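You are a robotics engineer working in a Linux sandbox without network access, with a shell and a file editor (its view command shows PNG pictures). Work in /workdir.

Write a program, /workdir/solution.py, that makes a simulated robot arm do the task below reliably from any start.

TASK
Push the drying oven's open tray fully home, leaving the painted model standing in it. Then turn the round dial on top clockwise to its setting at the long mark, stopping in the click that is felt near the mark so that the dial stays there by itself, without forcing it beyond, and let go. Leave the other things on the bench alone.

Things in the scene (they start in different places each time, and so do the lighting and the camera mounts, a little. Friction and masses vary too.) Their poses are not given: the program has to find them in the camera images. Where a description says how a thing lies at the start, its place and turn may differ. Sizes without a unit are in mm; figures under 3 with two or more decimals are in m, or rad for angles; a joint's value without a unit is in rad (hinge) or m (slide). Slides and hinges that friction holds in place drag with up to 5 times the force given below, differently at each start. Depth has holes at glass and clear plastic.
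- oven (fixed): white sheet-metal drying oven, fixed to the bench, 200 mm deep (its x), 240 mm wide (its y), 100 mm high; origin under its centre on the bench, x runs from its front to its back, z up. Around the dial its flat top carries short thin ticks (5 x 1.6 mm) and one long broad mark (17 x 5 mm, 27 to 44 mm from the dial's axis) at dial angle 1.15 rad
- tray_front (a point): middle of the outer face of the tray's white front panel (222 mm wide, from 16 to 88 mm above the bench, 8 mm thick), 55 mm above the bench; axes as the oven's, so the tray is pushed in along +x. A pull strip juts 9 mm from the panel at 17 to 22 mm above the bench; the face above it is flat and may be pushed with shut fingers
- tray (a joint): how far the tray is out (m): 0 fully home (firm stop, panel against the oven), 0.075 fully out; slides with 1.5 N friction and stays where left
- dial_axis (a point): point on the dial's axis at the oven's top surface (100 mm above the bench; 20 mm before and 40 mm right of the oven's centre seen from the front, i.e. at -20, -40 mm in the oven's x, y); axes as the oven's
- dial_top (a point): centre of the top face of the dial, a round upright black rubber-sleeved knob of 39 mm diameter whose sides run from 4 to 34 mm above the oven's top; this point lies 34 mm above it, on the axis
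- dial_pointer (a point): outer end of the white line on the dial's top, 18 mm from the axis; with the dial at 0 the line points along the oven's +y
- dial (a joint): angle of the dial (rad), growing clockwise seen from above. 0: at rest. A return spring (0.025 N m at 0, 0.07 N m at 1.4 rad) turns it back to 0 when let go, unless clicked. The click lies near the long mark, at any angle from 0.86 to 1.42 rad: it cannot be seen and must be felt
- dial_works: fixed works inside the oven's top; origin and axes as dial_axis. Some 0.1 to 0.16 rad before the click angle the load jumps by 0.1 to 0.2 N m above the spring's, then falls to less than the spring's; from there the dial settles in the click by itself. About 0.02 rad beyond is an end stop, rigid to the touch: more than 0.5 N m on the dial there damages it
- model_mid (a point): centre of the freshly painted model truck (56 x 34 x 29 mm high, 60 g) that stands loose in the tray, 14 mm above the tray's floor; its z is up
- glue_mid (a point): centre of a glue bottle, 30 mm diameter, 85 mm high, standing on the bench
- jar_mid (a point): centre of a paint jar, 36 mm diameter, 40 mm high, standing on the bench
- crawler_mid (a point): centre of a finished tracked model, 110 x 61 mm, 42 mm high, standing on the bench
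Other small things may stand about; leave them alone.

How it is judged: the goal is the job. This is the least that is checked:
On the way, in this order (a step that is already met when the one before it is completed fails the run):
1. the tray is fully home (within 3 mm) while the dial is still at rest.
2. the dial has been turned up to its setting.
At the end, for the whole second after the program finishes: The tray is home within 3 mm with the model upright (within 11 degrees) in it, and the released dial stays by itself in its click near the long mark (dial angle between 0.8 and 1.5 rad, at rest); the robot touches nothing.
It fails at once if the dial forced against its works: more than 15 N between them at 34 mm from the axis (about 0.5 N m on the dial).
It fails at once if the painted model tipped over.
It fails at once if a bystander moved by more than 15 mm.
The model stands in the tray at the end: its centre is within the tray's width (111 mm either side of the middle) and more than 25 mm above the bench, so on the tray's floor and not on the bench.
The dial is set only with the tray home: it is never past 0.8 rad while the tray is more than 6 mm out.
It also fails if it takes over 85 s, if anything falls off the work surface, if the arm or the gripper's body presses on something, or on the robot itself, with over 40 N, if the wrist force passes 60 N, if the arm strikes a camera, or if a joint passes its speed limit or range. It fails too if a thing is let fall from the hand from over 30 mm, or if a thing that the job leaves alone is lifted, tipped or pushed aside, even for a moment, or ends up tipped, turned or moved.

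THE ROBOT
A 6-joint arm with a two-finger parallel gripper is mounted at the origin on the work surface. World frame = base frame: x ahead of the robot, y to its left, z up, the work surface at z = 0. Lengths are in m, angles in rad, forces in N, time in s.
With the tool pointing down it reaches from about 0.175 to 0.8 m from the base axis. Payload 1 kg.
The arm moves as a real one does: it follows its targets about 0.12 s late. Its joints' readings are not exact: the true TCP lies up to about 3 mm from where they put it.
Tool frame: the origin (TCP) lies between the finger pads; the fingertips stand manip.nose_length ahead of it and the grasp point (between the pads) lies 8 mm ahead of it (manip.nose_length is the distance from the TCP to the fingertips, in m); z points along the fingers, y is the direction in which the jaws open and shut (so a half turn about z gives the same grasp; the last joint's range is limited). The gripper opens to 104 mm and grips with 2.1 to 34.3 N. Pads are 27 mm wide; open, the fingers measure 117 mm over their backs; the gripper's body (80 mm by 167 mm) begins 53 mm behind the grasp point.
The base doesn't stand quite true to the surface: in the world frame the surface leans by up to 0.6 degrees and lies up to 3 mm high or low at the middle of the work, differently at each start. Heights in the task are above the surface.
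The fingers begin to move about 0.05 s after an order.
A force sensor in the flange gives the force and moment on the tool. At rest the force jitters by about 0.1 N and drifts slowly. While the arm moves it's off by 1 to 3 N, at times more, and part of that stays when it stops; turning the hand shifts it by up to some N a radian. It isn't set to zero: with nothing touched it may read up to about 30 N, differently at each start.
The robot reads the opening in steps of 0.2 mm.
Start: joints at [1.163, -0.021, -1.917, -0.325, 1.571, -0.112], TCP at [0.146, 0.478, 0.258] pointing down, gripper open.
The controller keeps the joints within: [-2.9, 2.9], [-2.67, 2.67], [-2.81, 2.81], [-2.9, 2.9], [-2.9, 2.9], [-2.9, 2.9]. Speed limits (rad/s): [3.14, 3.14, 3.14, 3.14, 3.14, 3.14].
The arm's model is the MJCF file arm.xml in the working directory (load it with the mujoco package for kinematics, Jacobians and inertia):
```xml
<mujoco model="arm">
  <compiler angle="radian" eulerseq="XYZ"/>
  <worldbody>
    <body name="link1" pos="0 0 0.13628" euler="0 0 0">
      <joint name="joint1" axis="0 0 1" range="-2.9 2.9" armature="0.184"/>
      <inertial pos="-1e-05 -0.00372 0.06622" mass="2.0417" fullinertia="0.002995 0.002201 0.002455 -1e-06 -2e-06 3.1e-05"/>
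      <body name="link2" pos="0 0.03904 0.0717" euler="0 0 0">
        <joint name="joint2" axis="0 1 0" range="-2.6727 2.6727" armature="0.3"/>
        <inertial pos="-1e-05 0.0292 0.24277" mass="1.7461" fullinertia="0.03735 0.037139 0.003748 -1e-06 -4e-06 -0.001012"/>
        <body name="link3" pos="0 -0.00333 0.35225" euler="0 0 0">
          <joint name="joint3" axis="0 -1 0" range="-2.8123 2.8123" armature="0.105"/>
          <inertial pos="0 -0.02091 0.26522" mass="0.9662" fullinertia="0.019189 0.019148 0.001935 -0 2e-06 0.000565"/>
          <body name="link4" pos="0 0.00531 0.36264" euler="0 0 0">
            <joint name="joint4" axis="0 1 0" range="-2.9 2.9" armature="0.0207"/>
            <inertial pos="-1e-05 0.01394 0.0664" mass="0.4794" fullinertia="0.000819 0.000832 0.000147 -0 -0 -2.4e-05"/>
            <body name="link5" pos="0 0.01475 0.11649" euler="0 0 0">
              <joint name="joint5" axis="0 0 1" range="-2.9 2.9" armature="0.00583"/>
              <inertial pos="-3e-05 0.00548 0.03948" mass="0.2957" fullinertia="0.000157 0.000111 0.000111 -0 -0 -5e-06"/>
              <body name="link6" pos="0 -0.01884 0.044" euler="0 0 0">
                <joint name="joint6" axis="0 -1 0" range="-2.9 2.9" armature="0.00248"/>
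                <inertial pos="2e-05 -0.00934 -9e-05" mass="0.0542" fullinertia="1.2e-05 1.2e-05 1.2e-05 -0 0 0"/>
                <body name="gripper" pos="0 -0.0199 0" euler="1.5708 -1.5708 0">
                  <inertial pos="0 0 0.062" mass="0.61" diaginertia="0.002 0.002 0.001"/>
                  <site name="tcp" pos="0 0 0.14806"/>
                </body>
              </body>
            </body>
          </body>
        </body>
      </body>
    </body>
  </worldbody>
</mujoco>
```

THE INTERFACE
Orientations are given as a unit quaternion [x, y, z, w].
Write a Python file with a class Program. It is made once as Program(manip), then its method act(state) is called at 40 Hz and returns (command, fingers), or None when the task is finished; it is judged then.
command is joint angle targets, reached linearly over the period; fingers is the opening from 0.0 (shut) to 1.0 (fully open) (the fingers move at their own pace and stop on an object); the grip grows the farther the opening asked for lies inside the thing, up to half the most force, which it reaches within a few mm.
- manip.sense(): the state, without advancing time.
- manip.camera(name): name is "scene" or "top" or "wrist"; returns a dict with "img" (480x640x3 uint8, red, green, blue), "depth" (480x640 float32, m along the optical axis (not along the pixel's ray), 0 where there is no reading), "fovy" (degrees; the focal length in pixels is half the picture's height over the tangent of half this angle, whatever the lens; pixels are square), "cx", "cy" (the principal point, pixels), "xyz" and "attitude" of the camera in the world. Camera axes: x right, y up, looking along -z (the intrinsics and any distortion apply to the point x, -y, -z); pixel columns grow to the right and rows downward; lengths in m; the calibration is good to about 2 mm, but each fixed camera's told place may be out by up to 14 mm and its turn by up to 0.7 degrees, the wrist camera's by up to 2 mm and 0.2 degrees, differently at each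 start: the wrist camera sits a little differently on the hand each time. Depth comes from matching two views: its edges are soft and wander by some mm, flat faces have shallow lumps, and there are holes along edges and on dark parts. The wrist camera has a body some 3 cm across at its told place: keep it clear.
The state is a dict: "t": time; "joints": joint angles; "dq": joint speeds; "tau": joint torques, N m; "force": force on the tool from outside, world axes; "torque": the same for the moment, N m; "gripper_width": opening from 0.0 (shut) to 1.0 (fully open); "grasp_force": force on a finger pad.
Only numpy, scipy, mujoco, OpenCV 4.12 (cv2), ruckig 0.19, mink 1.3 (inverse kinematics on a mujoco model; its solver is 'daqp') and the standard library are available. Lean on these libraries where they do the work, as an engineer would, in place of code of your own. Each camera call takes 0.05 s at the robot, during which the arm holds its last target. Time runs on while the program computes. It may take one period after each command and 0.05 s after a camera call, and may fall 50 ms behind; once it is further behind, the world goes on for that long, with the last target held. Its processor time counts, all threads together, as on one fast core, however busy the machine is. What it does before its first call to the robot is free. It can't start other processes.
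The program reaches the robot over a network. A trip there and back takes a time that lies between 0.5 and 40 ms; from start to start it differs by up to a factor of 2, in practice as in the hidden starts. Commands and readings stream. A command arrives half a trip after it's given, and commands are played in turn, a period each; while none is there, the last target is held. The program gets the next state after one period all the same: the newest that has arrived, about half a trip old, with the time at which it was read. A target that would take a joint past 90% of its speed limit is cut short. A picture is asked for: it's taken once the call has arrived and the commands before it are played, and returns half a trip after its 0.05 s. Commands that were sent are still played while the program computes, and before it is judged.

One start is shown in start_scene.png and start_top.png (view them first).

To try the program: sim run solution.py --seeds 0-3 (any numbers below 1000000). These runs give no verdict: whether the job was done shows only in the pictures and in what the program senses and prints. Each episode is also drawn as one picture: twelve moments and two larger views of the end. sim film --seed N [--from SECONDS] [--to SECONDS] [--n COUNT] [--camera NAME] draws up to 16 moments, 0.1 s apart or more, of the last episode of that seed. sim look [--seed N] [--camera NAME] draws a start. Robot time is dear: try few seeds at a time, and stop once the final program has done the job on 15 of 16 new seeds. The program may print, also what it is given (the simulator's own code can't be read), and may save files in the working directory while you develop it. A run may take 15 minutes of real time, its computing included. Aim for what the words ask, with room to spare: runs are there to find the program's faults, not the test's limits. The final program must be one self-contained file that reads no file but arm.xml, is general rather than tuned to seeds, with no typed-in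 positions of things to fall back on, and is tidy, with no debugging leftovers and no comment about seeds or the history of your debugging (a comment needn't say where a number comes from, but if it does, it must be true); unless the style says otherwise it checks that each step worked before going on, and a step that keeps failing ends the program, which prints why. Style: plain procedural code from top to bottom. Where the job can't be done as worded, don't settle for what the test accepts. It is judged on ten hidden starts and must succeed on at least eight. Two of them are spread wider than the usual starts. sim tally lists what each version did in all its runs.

View /workdir/start_scene.png

View /workdir/start_top.png

```bash
cd /workdir; ls -la; cat arm.xml | head -5; sim --help; sim run --help; nproc; python -V
```

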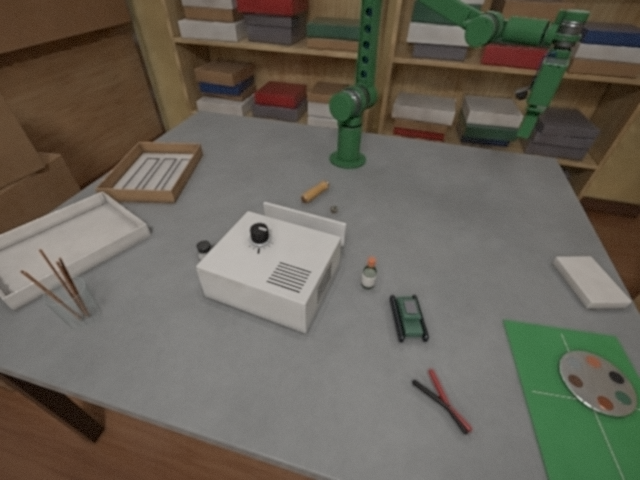

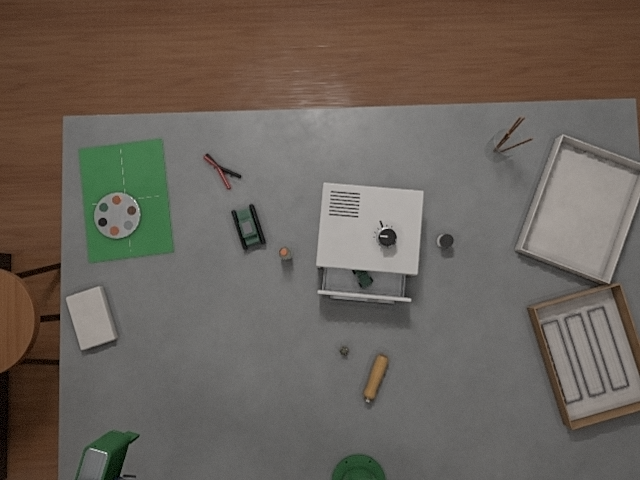

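```text
total 772
drwxr-xr-x  3 agent agent   4096 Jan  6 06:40 .
drwxr-xr-x 23 root  root    4096 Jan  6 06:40 ..
-rw-r--r--  1 agent agent   2084 Jan  1  1970 arm.xml
drwxr-xr-x  2 agent agent   4096 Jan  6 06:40 pics
-rw-r--r--  1 agent agent 383393 Jan  1  1970 start_scene.png
-rw-r--r--  1 agent agent 389059 Jan  1  1970 start_top.png
<mujoco model="arm">
  <compiler angle="radian" eulerseq="XYZ"/>
  <worldbody>
    <body name="link1" pos="0 0 0.13628" euler="0 0 0">
      <joint name="joint1" axis="0 0 1" range="-2.9 2.9" armature="0.184"/>
usage: sim [-h] {run,look,film,tally} ...

positional arguments:
  {run,look,film,tally}

options:
  -h, --help            show this help message and exit
usage: sim run [-h] [--seeds SEEDS] [--film] program

positional arguments:
  program

options:
  -h, --help     show this help message and exit
  --seeds SEEDS
  --film
4
Python 3.13.15
```

```bash
cd /workdir; sim look --help; sim film --help; for s in 1 2 3 4 5 6; do sim look --seed $s --camera top; done; sim look --seed 1 --camera wrist; ls pics
```

```text
usage: sim look [-h] [--seed SEED] [--camera CAMERA]

options:
  -h, --help       show this help message and exit
  --seed SEED
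  --camera CAMERA
usage: sim film [-h] [--seed SEED] [--from START] [--to STOP] [--n N]
                [--camera CAMERA]

options:
  -h, --help       show this help message and exit
  --seed SEED
  --from START
  --to STOP
  --n N
  --camera CAMERA
picture: /workdir/pics/look_1.png
picture: /workdir/pics/look_2.png
picture: /workdir/pics/look_3.png
picture: /workdir/pics/look_4.png
picture: /workdir/pics/look_5.png
picture: /workdir/pics/look_6.png
picture: /workdir/pics/look_7.png
look_1.png
look_2.png
look_3.png
look_4.png
look_5.png
look_6.png
look_7.png
```

```bash
cd /workdir; python -c "
import cv2,numpy as np
I=[cv2.imread(f'pics/look_{i}.png') for i in range(1,8)]
print([i.shape for i in I])
cv2.imwrite('pics/m.png',np.vstack([np.hstack(I[:3]),np.hstack(I[3:6])]))"
```

View /workdir/pics/m.png

View /workdir/pics/look_7.png

```text
[(480, 640, 3), (480, 640, 3), (480, 640, 3), (480, 640, 3), (480, 640, 3), (480, 640, 3), (480, 640, 3)]
```

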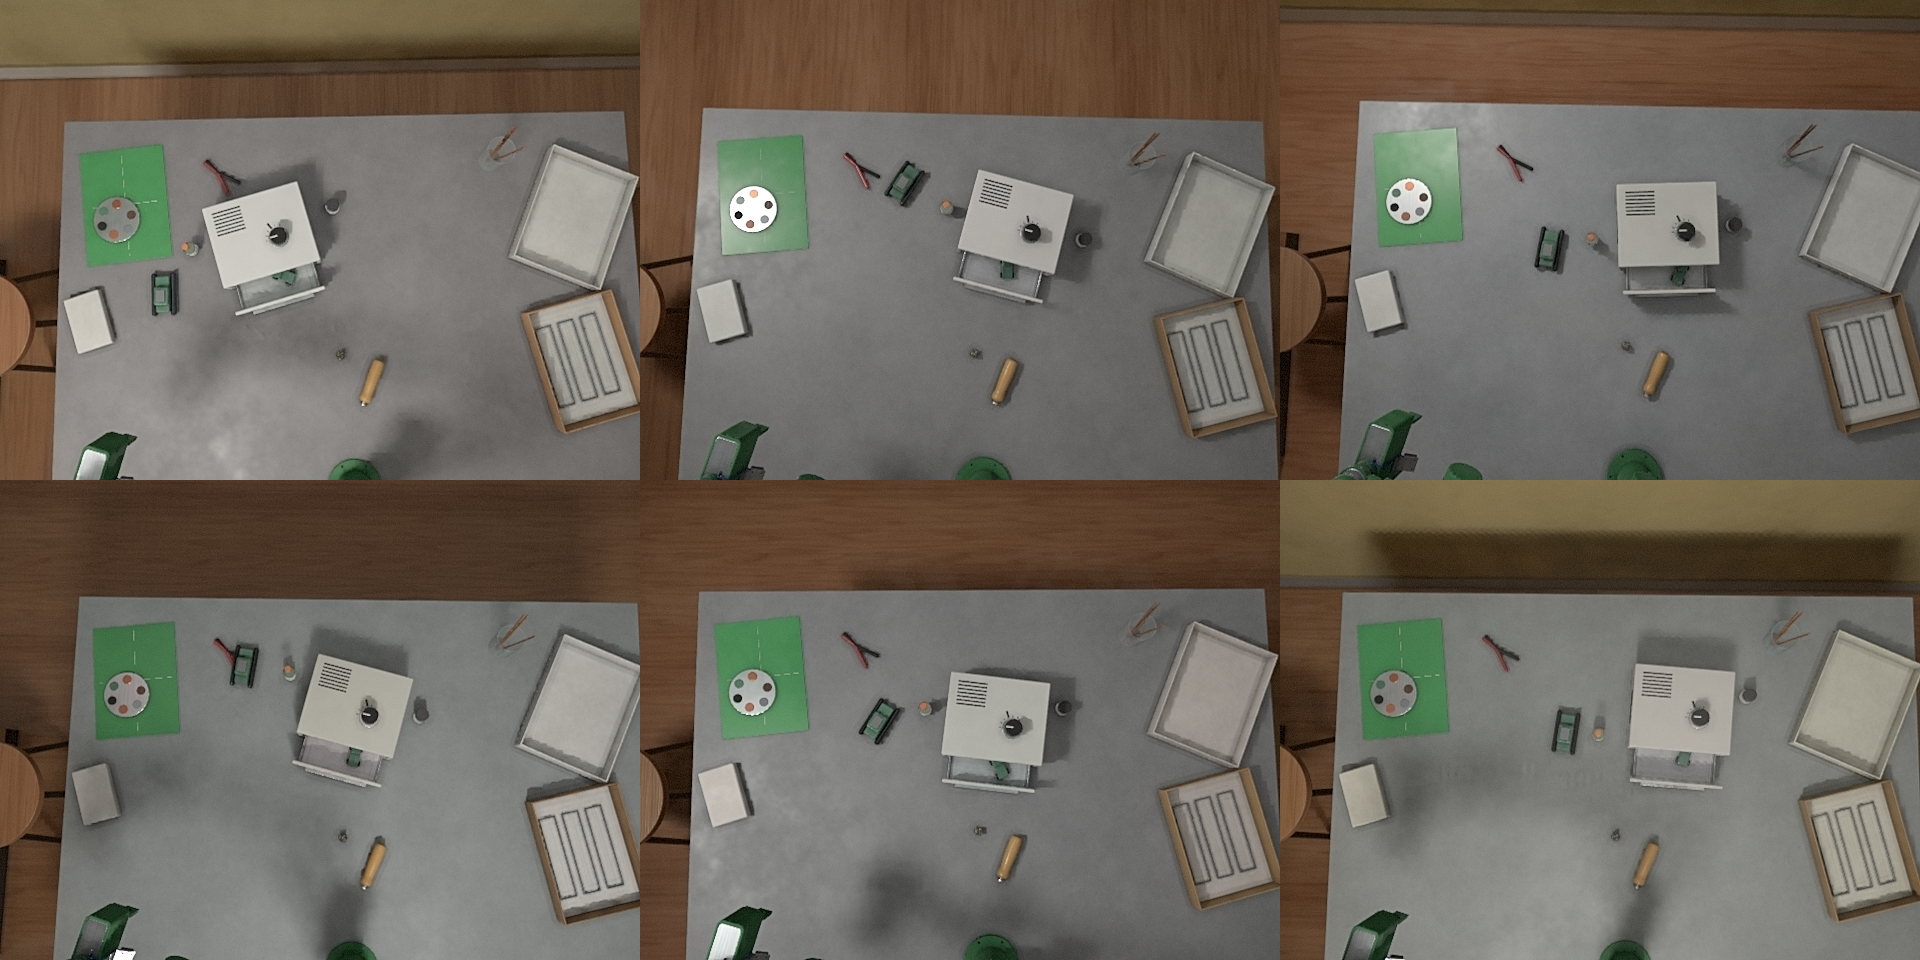

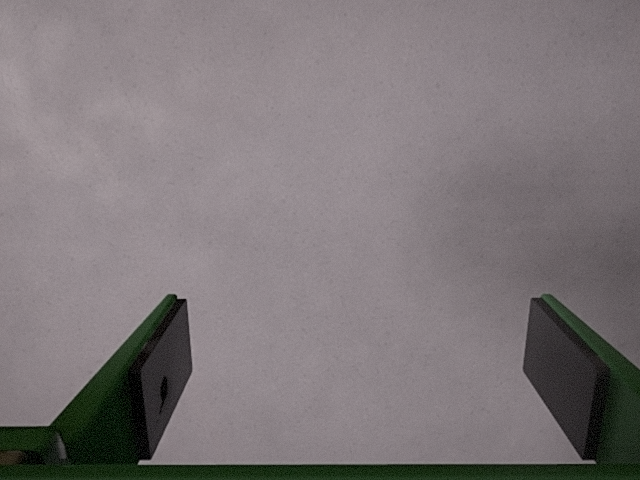

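```bash
cd /workdir; mkdir -p d; cat > probe.py <<'E'
import numpy as np, pickle, time
class Program:
    def __init__(s,m):
        s.m=m; s.n=0
        print([a for a in dir(m) if not a.startswith('_')], m.nose_length)
    def act(s,st):
        s.n+=1
        if s.n==1:
            print(st); s.q=st['joints']
            D={k:s.m.camera(k) for k in ('top','scene','wrist')}
            for k in D: print(k,{a:b for a,b in D[k].items() if a not in('img','depth')})
            D['st']=st
            pickle.dump(D,open('d/p%d.pk'%(time.time()*1000%1e8),'wb'))
        if s.n>5: print(st); return None
        return s.q,1.0
E
sim run probe.py --seeds 0-1; ls d
```

```text
seed 0: ran (1.61 s)
  peaks (forces smoothed over 0.04 s; joint_speed as a share of its limit): {'wrist_N': 0.07, 'joint_speed': 0.01}
  printed:
    ['Unreachable', 'camera', 'nose_length', 'sense'] 0.019
    {'t': 0.0, 'joints': array([ 1.16372846, -0.01916964, -1.91654868, -0.32007668,  1.57239621,
           -0.11183387]), 'dq': array([ 0.00170915, -0.00113891, -0.00328976, -0.00069809, -0.00306478,
           -0.00047653]), 'tau': array([ 0.02794628, -8.39719435, 10.1467223 , -1.90266015, -0.01419638,
            0.01964459]), 'force': array([  8.65767998,  16.70420605, -27.98363607]), 'torque': array([ 0.42392042, -0.52101952, -0.1787407 ]), 'grasp_force': 0.0, 'gripper_width': 1.0003470213996528}
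    top {'fovy': 52.360514175836975, 'cx': 325.7833126521007, 'cy': 248.11415395297425, 'xyz': array([0.48803017, 0.04872134, 1.24461629]), 'attitude': array([-0.03202789,  0.02952996,  0.71108733, -0.70175281])}
    scene {'fovy': 72.32563177375249, 'cx': 318.6438433124523, 'cy': 239.60397611706114, 'xyz': array([1.07818646, 0.15572879, 0.61556449]), 'attitude': array([0.25137331, 0.29239293, 0.71451204, 0.58377254])}
    wrist {'fovy': 49.248673073486515, 'cx': 328.89555368076583, 'cy': 231.15977252385926, 'xyz': array([0.15810691, 0.55333723, 0.38407105]), 'attitude': array([-0.14294385,  0.02284201, -0.14550938,  0.97870952])}
    {'t': 0.3, 'joints': array([ 1.16373172, -0.01916327, -1.91648369, -0.31881025,  1.57262558,
           -0.11182898]), 'dq': array([0.0002493 , 0.00327597, 0.00139844, 0.02038437, 0.00941441,
           0.00036566]), 'tau': array([ 0.28918291, -7.17268596, 10.11861211, -1.6141388 ,  0.08533835,
           -0.03437636]), 'force': array([  8.47361999,  16.51832243, -27.94321773]), 'torque': array([ 0.41284799, -0.50851329, -0.19588995]), 'grasp_force': 0.0, 'gripper_width': 1.0003470213996528}
seed 1: ran (1.62 s)
  peaks (forces smoothed over 0.04 s; joint_speed as a share of its limit): {'wrist_N': 0.12, 'joint_speed': 0.01}
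  printed:
    ['Unreachable', 'camera', 'nose_length', 'sense'] 0.019
    {'t': 0.0, 'joints': array([ 1.1653337 , -0.02056479, -1.91655344, -0.32011739,  1.57249917,
           -0.1118581 ]), 'dq': array([-0.00048914,  0.0003878 , -0.00298015, -0.00035241,  0.00431699,
            0.00279548]), 'tau': array([ -0.04756853, -10.42937794,  10.20277602,  -1.89717389,
             0.02628221,   0.04574976]), 'force': array([  2.50525457, -15.87887247,  -7.21472503]), 'torque': array([-0.1704896 ,  0.06075578, -0.17709576]), 'grasp_force': 0.0, 'gripper_width': 1.0003470213996528}
    top {'fovy': 52.360514175836975, 'cx': 325.7833126521007, 'cy': 248.11415395297425, 'xyz': array([0.47082705, 0.06993046, 1.25748161]), 'attitude': array([-0.0338021 ,  0.02932527,  0.71350357, -0.69922107])}
    scene {'fovy': 72.32563177375249, 'cx': 318.6438433124523, 'cy': 239.60397611706114, 'xyz': array([1.08899617, 0.14038465, 0.56201463]), 'attitude': array([0.26781101, 0.29948312, 0.69180731, 0.59999147])}
    wrist {'fovy': 49.248673073486515, 'cx': 328.89555368076583, 'cy': 231.15977252385926, 'xyz': array([0.15711651, 0.55336344, 0.38488983]), 'attitude': array([-0.14225415,  0.02258576, -0.14473106,  0.97893134])}
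    {'t': 0.3083, 'joints': array([ 1.16579247, -0.02059091, -1.91648354, -0.31885572,  1.57266941,
           -0.11185791]), 'dq': array([ 0.01333624, -0.00145191, -0.00059416,  0.0179618 ,  0.00780317,
           -0.00224474]), 'tau': array([ 5.41834559e-01, -1.04472420e+01,  1.01378993e+01, -1.51257544e+00,
            3.85707085e-02, -5.01123821e-03]), 'force': array([  2.64798626, -15.46859001,  -7.15729729]), 'torque': array([-0.1806779 ,  0.04445549, -0.17353943]), 'grasp_force': 0.0, 'gripper_width': 1.0003470213996528}
seed 0 drawn, picture: /workdir/pics/film_2_0.png
seed 1 drawn, picture: /workdir/pics/film_2_1.png
2 run
p17693284.pk
p17694595.pk
```

```bash
cd /workdir; cat > a.py <<'E'
import pickle,numpy as np,cv2,mujoco,glob
from scipy.spatial.transform import Rotation as Ro
np.set_printoptions(precision=4,suppress=True)
def cloud(c):
    h,w=c['depth'].shape; f=h/2/np.tan(np.radians(c['fovy'])/2)
    v,u=np.mgrid[:h,:w]; d=c['depth']
    P=np.stack([(u-c['cx'])/f*d,-(v-c['cy'])/f*d,-d],-1)
    return P@Ro.from_quat(c['attitude']).as_matrix().T+c['xyz']
m=mujoco.MjModel.from_xml_path('arm.xml');d=mujoco.MjData(m)
if __name__=='__main__':
  rows=[]
  for f in sorted(glob.glob('d/p*.pk')):
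    D=pickle.load(open(f,'rb'))
    d.qpos[:]=D['st']['joints'];mujoco.mj_kinematics(m,d)
    R=d.site_xmat[0].reshape(3,3);p=d.site_xpos[0];print(p,R)
    c=D['wrist'];print(R.T@(c['xyz']-p),R.T@Ro.from_quat(c['attitude']).as_matrix())
    r=[]
    for k in('top','scene','wrist'):
        P=cloud(D[k]);z=P[...,2]
        im=cv2.applyColorMap(np.clip((z+.02)/.17*255,0,255).astype('u1'),cv2.COLORMAP_TURBO);im[D[k]['depth']==0]=0;r.append(im)
    rows.append(np.hstack(r))
    W=(cloud(c)-p)@R; k=(c['depth']>0)&(c['depth']<.2)
    print(k.sum(), W[k].min(0) if k.any() else 0,W[k].max(0) if k.any() else 0)
  cv2.imwrite('pics/m.png',np.vstack(rows))
E
python a.py
```

View /workdir/pics/m.png

View /workdir/pics/film_2_0.png

```text
[0.1441 0.4778 0.2567] [[ 0.2894  0.9572 -0.0036]
 [ 0.9572 -0.2894 -0.004 ]
 [-0.0049 -0.0023 -1.    ]]
[ 0.0754 -0.0097 -0.1286] [[-0.0004  0.9599  0.2804]
 [ 1.      0.0002  0.0009]
 [ 0.0008  0.2804 -0.9599]]
36587 [-0.0644 -0.1196 -0.0714] [0.0249 0.084  0.0547]
[0.1449 0.4777 0.256 ] [[ 0.291   0.9567 -0.004 ]
 [ 0.9567 -0.291  -0.0053]
 [-0.0063 -0.0023 -1.    ]]
[ 0.0754 -0.0097 -0.1285] [[-0.0004  0.9599  0.2804]
 [ 1.      0.0001  0.0009]
 [ 0.0008  0.2804 -0.9599]]
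33801 [-0.0654 -0.1266 -0.0708] [0.0248 0.0891 0.0546]
```

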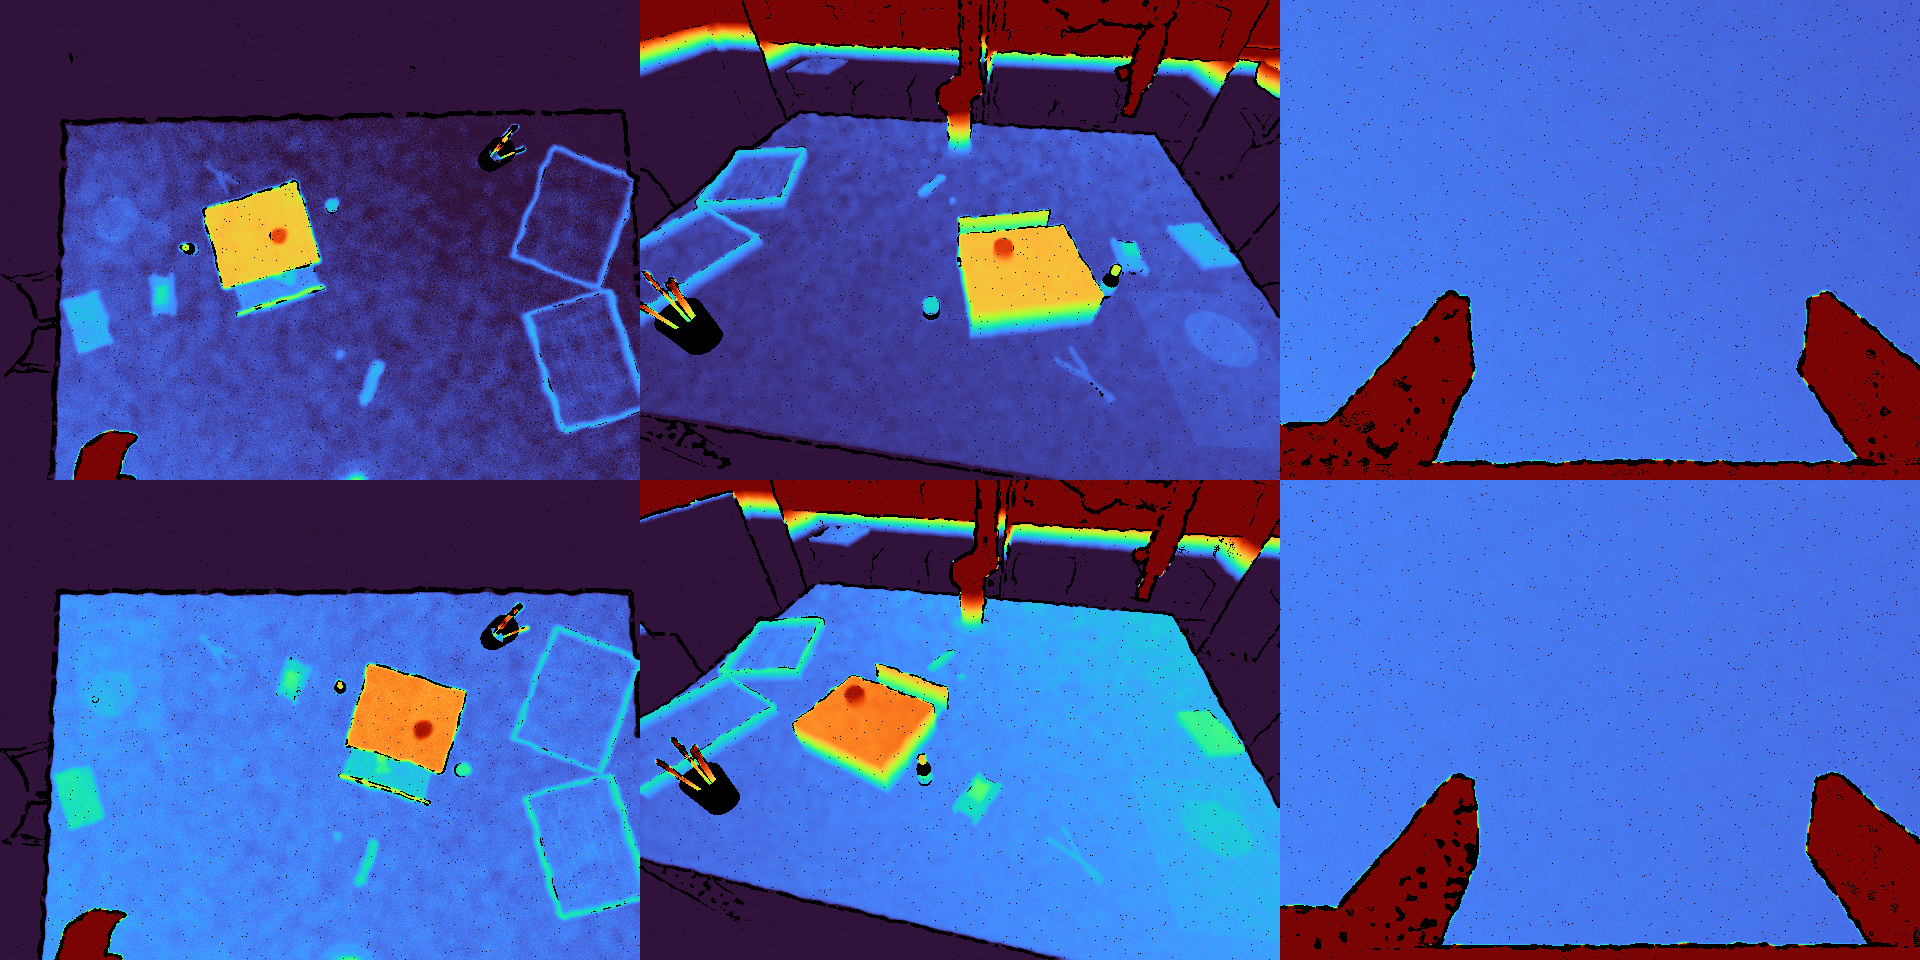

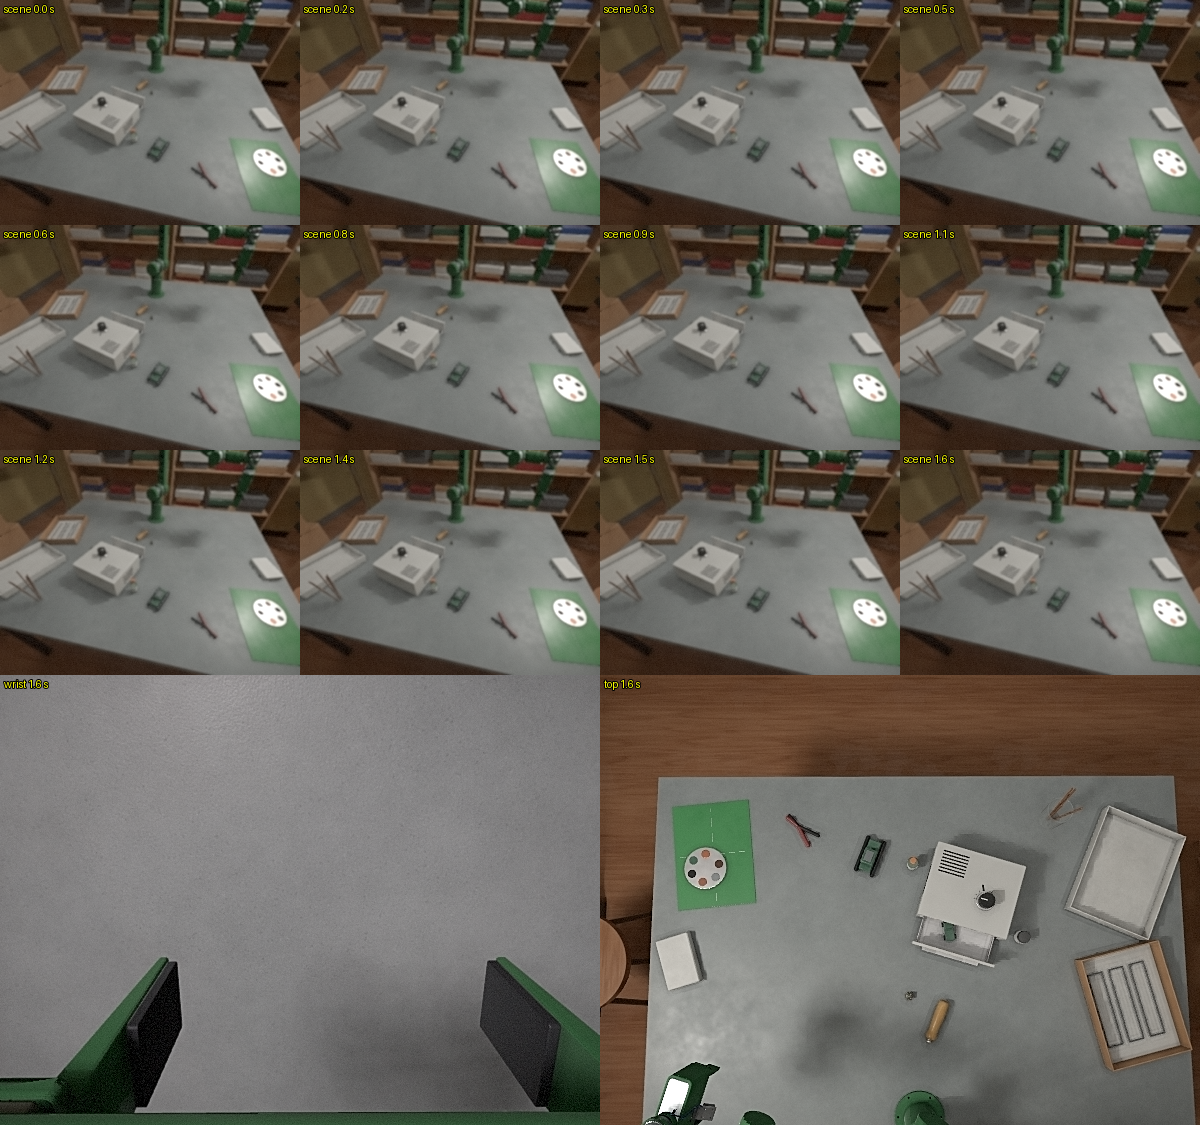

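```bash
cd /workdir; cat > solution.py <<'E'
"""Push the drying oven's tray home, then turn its dial into the click.

The job is written as generators: each `yield` hands one command to the arm.
Lengths are in m, angles in rad, forces in N, moments in N m.
"""
from types import SimpleNamespace

import cv2
import mink
import mujoco
import numpy as np
import ruckig
from scipy.optimize import least_squares
from scipy.spatial.transform import Rotation

PERIOD = 0.025
UP = np.array([0.0, 0.0, 1.0])

OVEN_DEPTH, OVEN_WIDTH, OVEN_HEIGHT = 0.200, 0.240, 0.100
PANEL_THICKNESS, PANEL_TOP, TRAY_TRAVEL = 0.008, 0.088, 0.075
DIAL_IN_OVEN = np.array([-0.020, -0.040, 0.0])
DIAL_RADIUS, DIAL_HEIGHT = 0.0195, 0.034
FULL_OPENING, PAD_WIDTH = 0.104, 0.027


class StepFailed(Exception):
    """A step did not work; the message says why."""


# ---------------------------------------------------------------- moving

def make_robot(manip):
    model = mujoco.MjModel.from_xml_path("arm.xml")
    return SimpleNamespace(
        manip=manip, state=None, target=None, fingers=1.0,
        kinematics=mink.Configuration(model),
        tcp_task=mink.FrameTask("tcp", "site", position_cost=1.0, orientation_cost=0.3))


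def tool_pose(robot, joints):
    """Position of the TCP and heading of the tool's x axis."""
    robot.kinematics.update(joints)
    pose = robot.kinematics.get_transform_frame_to_world("tcp", "site").as_matrix()
    return pose[:3, 3], np.arctan2(pose[1, 0], pose[0, 0])


def joints_for(robot, position, yaw):
    """Joint angles, near the present target, for the tool pointing down."""
    rotation = mink.SO3.from_z_radians(yaw) @ mink.SO3.from_x_radians(np.pi)
    robot.tcp_task.set_target(mink.SE3.from_rotation_and_translation(rotation, position))
    robot.kinematics.update(robot.target)
    for _ in range(100):
        if np.abs(robot.tcp_task.compute_error(robot.kinematics)).max() < 1e-6:
            return robot.kinematics.q
        step = mink.solve_ik(robot.kinematics, [robot.tcp_task], 1.0, "daqp", damping=1e-6)
        robot.kinematics.integrate_inplace(step, 0.3 / max(0.3, np.abs(step).max()))
    raise StepFailed(f"the arm cannot reach {np.round(position, 3)}")


def command(robot, joints):
    robot.target = np.array(joints)
    return robot.target, robot.fingers


def hold(robot, seconds):
    """Keep still; return the mean force and moment over that time."""
    readings = []
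    for _ in range(round(seconds / PERIOD)):
        yield command(robot, robot.target)
        readings.append(wrench(robot))
    return np.mean(readings, axis=0)


def wrench(robot):
    return np.concatenate([robot.state["force"], robot.state["torque"]])


def profile(start, goal, speed):
    """Jerk-limited way from start to goal, one point a period."""
    count = len(start)
    plan, path = ruckig.InputParameter(count), ruckig.Trajectory(count)
    plan.current_position, plan.target_position = list(start), list(goal)
    plan.max_velocity = list(speed)
    plan.max_acceleration = list(2.5 * speed)
    plan.max_jerk = list(12.0 * speed)
    plan.synchronization = ruckig.Synchronization.Phase
    ruckig.Ruckig(count).calculate(plan, path)
    times = np.arange(PERIOD, path.duration + PERIOD, PERIOD)
    return [np.array(path.at_time(min(t, path.duration))[0]) for t in times]


def swing(robot, position, yaw):
    """Move in joint space; only for use well above the things on the bench."""
    for joints in profile(robot.target, joints_for(robot, position, yaw), np.array([1, 1, 1, 1, 1, 1.8])):
        yield command(robot, joints)


def glide(robot, position, yaw, speed=0.15, guard=np.inf):
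    """Move in a straight line; back out and fail if the force changes by more than guard."""
    start, start_yaw = tool_pose(robot, robot.target)
    goal = [*position, start_yaw + wrap(yaw - start_yaw)]
    free = wrench(robot)[:3]
    for point in profile([*start, start_yaw], goal, np.array([speed, speed, speed, 1.5])):
        yield command(robot, joints_for(robot, point[:3], point[3]))
        if np.linalg.norm(wrench(robot)[:3] - free) > guard:
            yield from glide(robot, start, start_yaw)
            raise StepFailed("the hand met something in its way")


def wrap(angle):
    return (angle + np.pi) % (2 * np.pi) - np.pi


def about_z(yaw):
    return Rotation.from_euler("z", yaw).as_matrix()


# ---------------------------------------------------------------- seeing

def rays(view):
    """World direction of every pixel, scaled to unit depth."""
    rows, columns = view["depth"].shape
    focal = rows / 2 / np.tan(np.radians(view["fovy"]) / 2)
    v, u = np.mgrid[:rows, :columns]
    local = np.dstack([(u - view["cx"]) / focal, (view["cy"] - v) / focal, -np.ones(u.shape)])
    return local @ Rotation.from_quat(view["attitude"]).as_matrix().T


def cloud(view):
    """World point of every pixel; NaN where there is no depth."""
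    depth = np.where(view["depth"] > 0, view["depth"], np.nan)
    return view["xyz"] + rays(view) * depth[..., None]


def on_level(view, height):
    """Where every pixel's ray meets the level plane at that height."""
    directions = rays(view)
    return view["xyz"] + directions * ((height - view["xyz"][2]) / directions[..., 2:])


def blobs(mask, least_pixels):
    count, labels, stats, _ = cv2.connectedComponentsWithStats(mask.astype(np.uint8))
    return [labels == i for i in range(1, count) if stats[i, cv2.CC_STAT_AREA] >= least_pixels]


def tidy(mask, size):
    """Fill pinholes, then drop whatever is thinner than size pixels."""
    mask = cv2.morphologyEx(mask.astype(np.uint8), cv2.MORPH_CLOSE, np.ones((3, 3), np.uint8))
    return cv2.morphologyEx(mask, cv2.MORPH_OPEN, cv2.getStructuringElement(cv2.MORPH_ELLIPSE, (size, size)))


def heights_above_bench(points):
    """Fit the bench plane, which most points near z = 0 lie on."""
    sample = points[::6, ::6].reshape(-1, 3)
    sample = sample[np.abs(sample[:, 2]) < 0.04]
    fit = least_squares(lambda p: sample[:, :2] @ p[:2] + p[2] - sample[:, 2],
                        [0, 0, np.median(sample[:, 2])], loss="cauchy", f_scale=0.003)
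    return points[..., 2] - points[..., :2] @ fit.x[:2] - fit.x[2]


def find_oven(view):
    """Centre of the oven's top and its heading; the dial's place tells front from back."""
    points = cloud(view)
    heights = heights_above_bench(points)
    for blob in blobs(tidy(np.abs(heights - OVEN_HEIGHT) < 0.012, 7), 2000):
        top = points[blob & (np.abs(heights - OVEN_HEIGHT) < 0.012)]
        middle, sides, degrees = cv2.minAreaRect(top[:, :2].astype(np.float32))
        if np.abs(np.sort(sides) - [OVEN_DEPTH, OVEN_WIDTH]).max() > 0.025:
            continue
        centre = np.array([*middle, np.median(top[:, 2])])
        yaw = np.radians(degrees) + (np.pi / 2 if sides[0] > sides[1] else 0.0)
        knob = points[(np.abs(heights - OVEN_HEIGHT - DIAL_HEIGHT) < 0.012)
                      & (np.linalg.norm(points[..., :2] - middle, axis=-1) < 0.08)]
        if len(knob) < 20:
            continue
        if (np.median(knob, axis=0) - centre) @ about_z(yaw) @ DIAL_IN_OVEN < 0:
            yaw += np.pi
        return SimpleNamespace(top=centre, yaw=wrap(yaw), axes=about_z(yaw))
    return None


def oven_point(oven, x, y, height):
    """World point from the oven's x, y and a height above the bench."""
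    return oven.top + oven.axes @ [x, y, height - OVEN_HEIGHT]


def look(robot, camera, finder, what):
    """Take pictures until finder gives a result."""
    for _ in range(3):
        yield from hold(robot, 0.35)
        found = finder(robot.manip.camera(camera))
        if found is not None:
            return found
    raise StepFailed(f"the {camera} camera does not show {what}")


def job(robot):
    robot.target = np.array(robot.state["joints"])
    oven = yield from look(robot, "top", find_oven, "the oven")
    print(oven.top, oven.yaw)
    yield from swing(robot, oven_point(oven, -0.04, 0, 0.36), oven.yaw)
    oven = yield from look(robot, "wrist", find_oven, "the oven")
    print(oven.top, oven.yaw)
    robot.fingers = 0.0
    yield from glide(robot, oven_point(oven, -0.21, 0, 0.2), oven.yaw)
    yield from look(robot, "wrist", lambda v: 1, "")
    yield from glide(robot, oven_point(oven, -0.215, 0, 0.078), oven.yaw, guard=10)
    yield from hold(robot, .4)
    free = yield from hold(robot, .3)
    x = -0.215
    while x < -0.11:
        f = -(wrench(robot) - free)[:3] @ oven.axes[:, 0]
        if f > 14: break
        x += PERIOD * (0.02 if x < -0.132 else 0.004)
        yield command(robot, joints_for(robot, oven_point(oven, x, 0, 0.078), oven.yaw))
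    print('push', x, f)
    yield from hold(robot, .3)
    yield from glide(robot, oven_point(oven, -0.15, 0, 0.078), oven.yaw)
    robot.fingers = 1.0
    yield from glide(robot, oven_point(oven, -0.15, 0, 0.2), oven.yaw)
    yield from look(robot, "wrist", lambda v: 1, "")
    p = oven_point(oven, -0.02, -0.04, 0.18)
    yield from glide(robot, p, oven.yaw - 1.2)
    yield from look(robot, "wrist", lambda v: 1, "")
    yield from glide(robot, p, oven.yaw)
    yield from look(robot, "wrist", lambda v: 1, "")
    yield from glide(robot, p, oven.yaw + np.pi - 1.2)
    yield from look(robot, "wrist", lambda v: 1, "")


class Program:
    def __init__(self, manip):
        self.robot = make_robot(manip)
        self.steps = job(self.robot)

    def act(self, state):
        self.robot.state = state
        try:
            return next(self.steps, None)
        except StepFailed as reason:
            print("Stopped:", reason)
            return None
E
cat > log_tail.py <<'E'

import pickle, time
_P = Program
class _M:
    def __init__(s, m, o): s.m=m; s.o=o; s.nose_length=m.nose_length
    def sense(s): return s.m.sense()
    def camera(s, n):
        v=s.m.camera(n); s.o.views.append((n, s.o.robot.state['t'], s.o.robot.state['joints'], v)); return v
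class Program(_P):
    def __init__(s, m):
        s.views=[]; s.log=[]; super().__init__(_M(m,s))
    def act(s, st):
        try: r=super().act(st)
        except Exception:
            import traceback; print(traceback.format_exc()); r=None
        g=s.steps; names=[]
        while g is not None and hasattr(g,'gi_code'): names.append(g.gi_code.co_name); g=g.gi_yieldfrom
        if r is not None: s.log.append((st, r[0].copy(), r[1], '/'.join(names)))
        else:
            n='d/r%d.pk'%(time.time()*1000%1e9); print('log',n)
            pickle.dump(dict(views=s.views,log=s.log),open(n,'wb'))
        return r
E
cat > go.sh <<'E'
cat solution.py log_tail.py > dev.py; sim run dev.py --seeds $1
E
cat > t.py <<'E'
import pickle,glob,time,solution as S,numpy as np
for f in sorted(glob.glob('d/p*.pk')):
    D=pickle.load(open(f,'rb'));t=time.time();o=S.find_oven(D['top']);print(o.top,o.yaw,time.time()-t)
    r=S.make_robot(None);r.target=D['st']['joints']
    t=time.time();print(S.joints_for(r,S.oven_point(o,-.04,0,.36),o.yaw),time.time()-t)
    r.target=S.joints_for(r,S.oven_point(o,-.04,0,.36),o.yaw);print(S.joints_for(r,S.oven_point(o,-.215,0,.078),o.yaw))
    print(len(S.profile([0,0],[1,.5],np.array([1,1.]))))
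E
python t.py
```

```text
[0.61370444 0.23422629 0.08937267] 0.26869882259046074 0.06696176528930664
[ 0.28030256  0.26312397 -1.34058599 -0.03291359  1.57079265  0.01160006] 0.001683950424194336
[ 0.28492076  0.2093757  -2.3276647  -0.96624402  1.57079265  0.01621826]
65
[ 0.61222208 -0.13630375  0.10472523] -0.30830816728602173 0.036217451095581055
[-3.08085326e-01  1.75817004e-01 -1.40400899e+00 -9.02967185e-03
  1.57079265e+00  2.19168447e-04] 0.0016641616821289062
[-3.07990148e-01  8.71784121e-02 -2.40749714e+00 -9.23879231e-01
  1.57079265e+00  3.14346413e-04]
65
```

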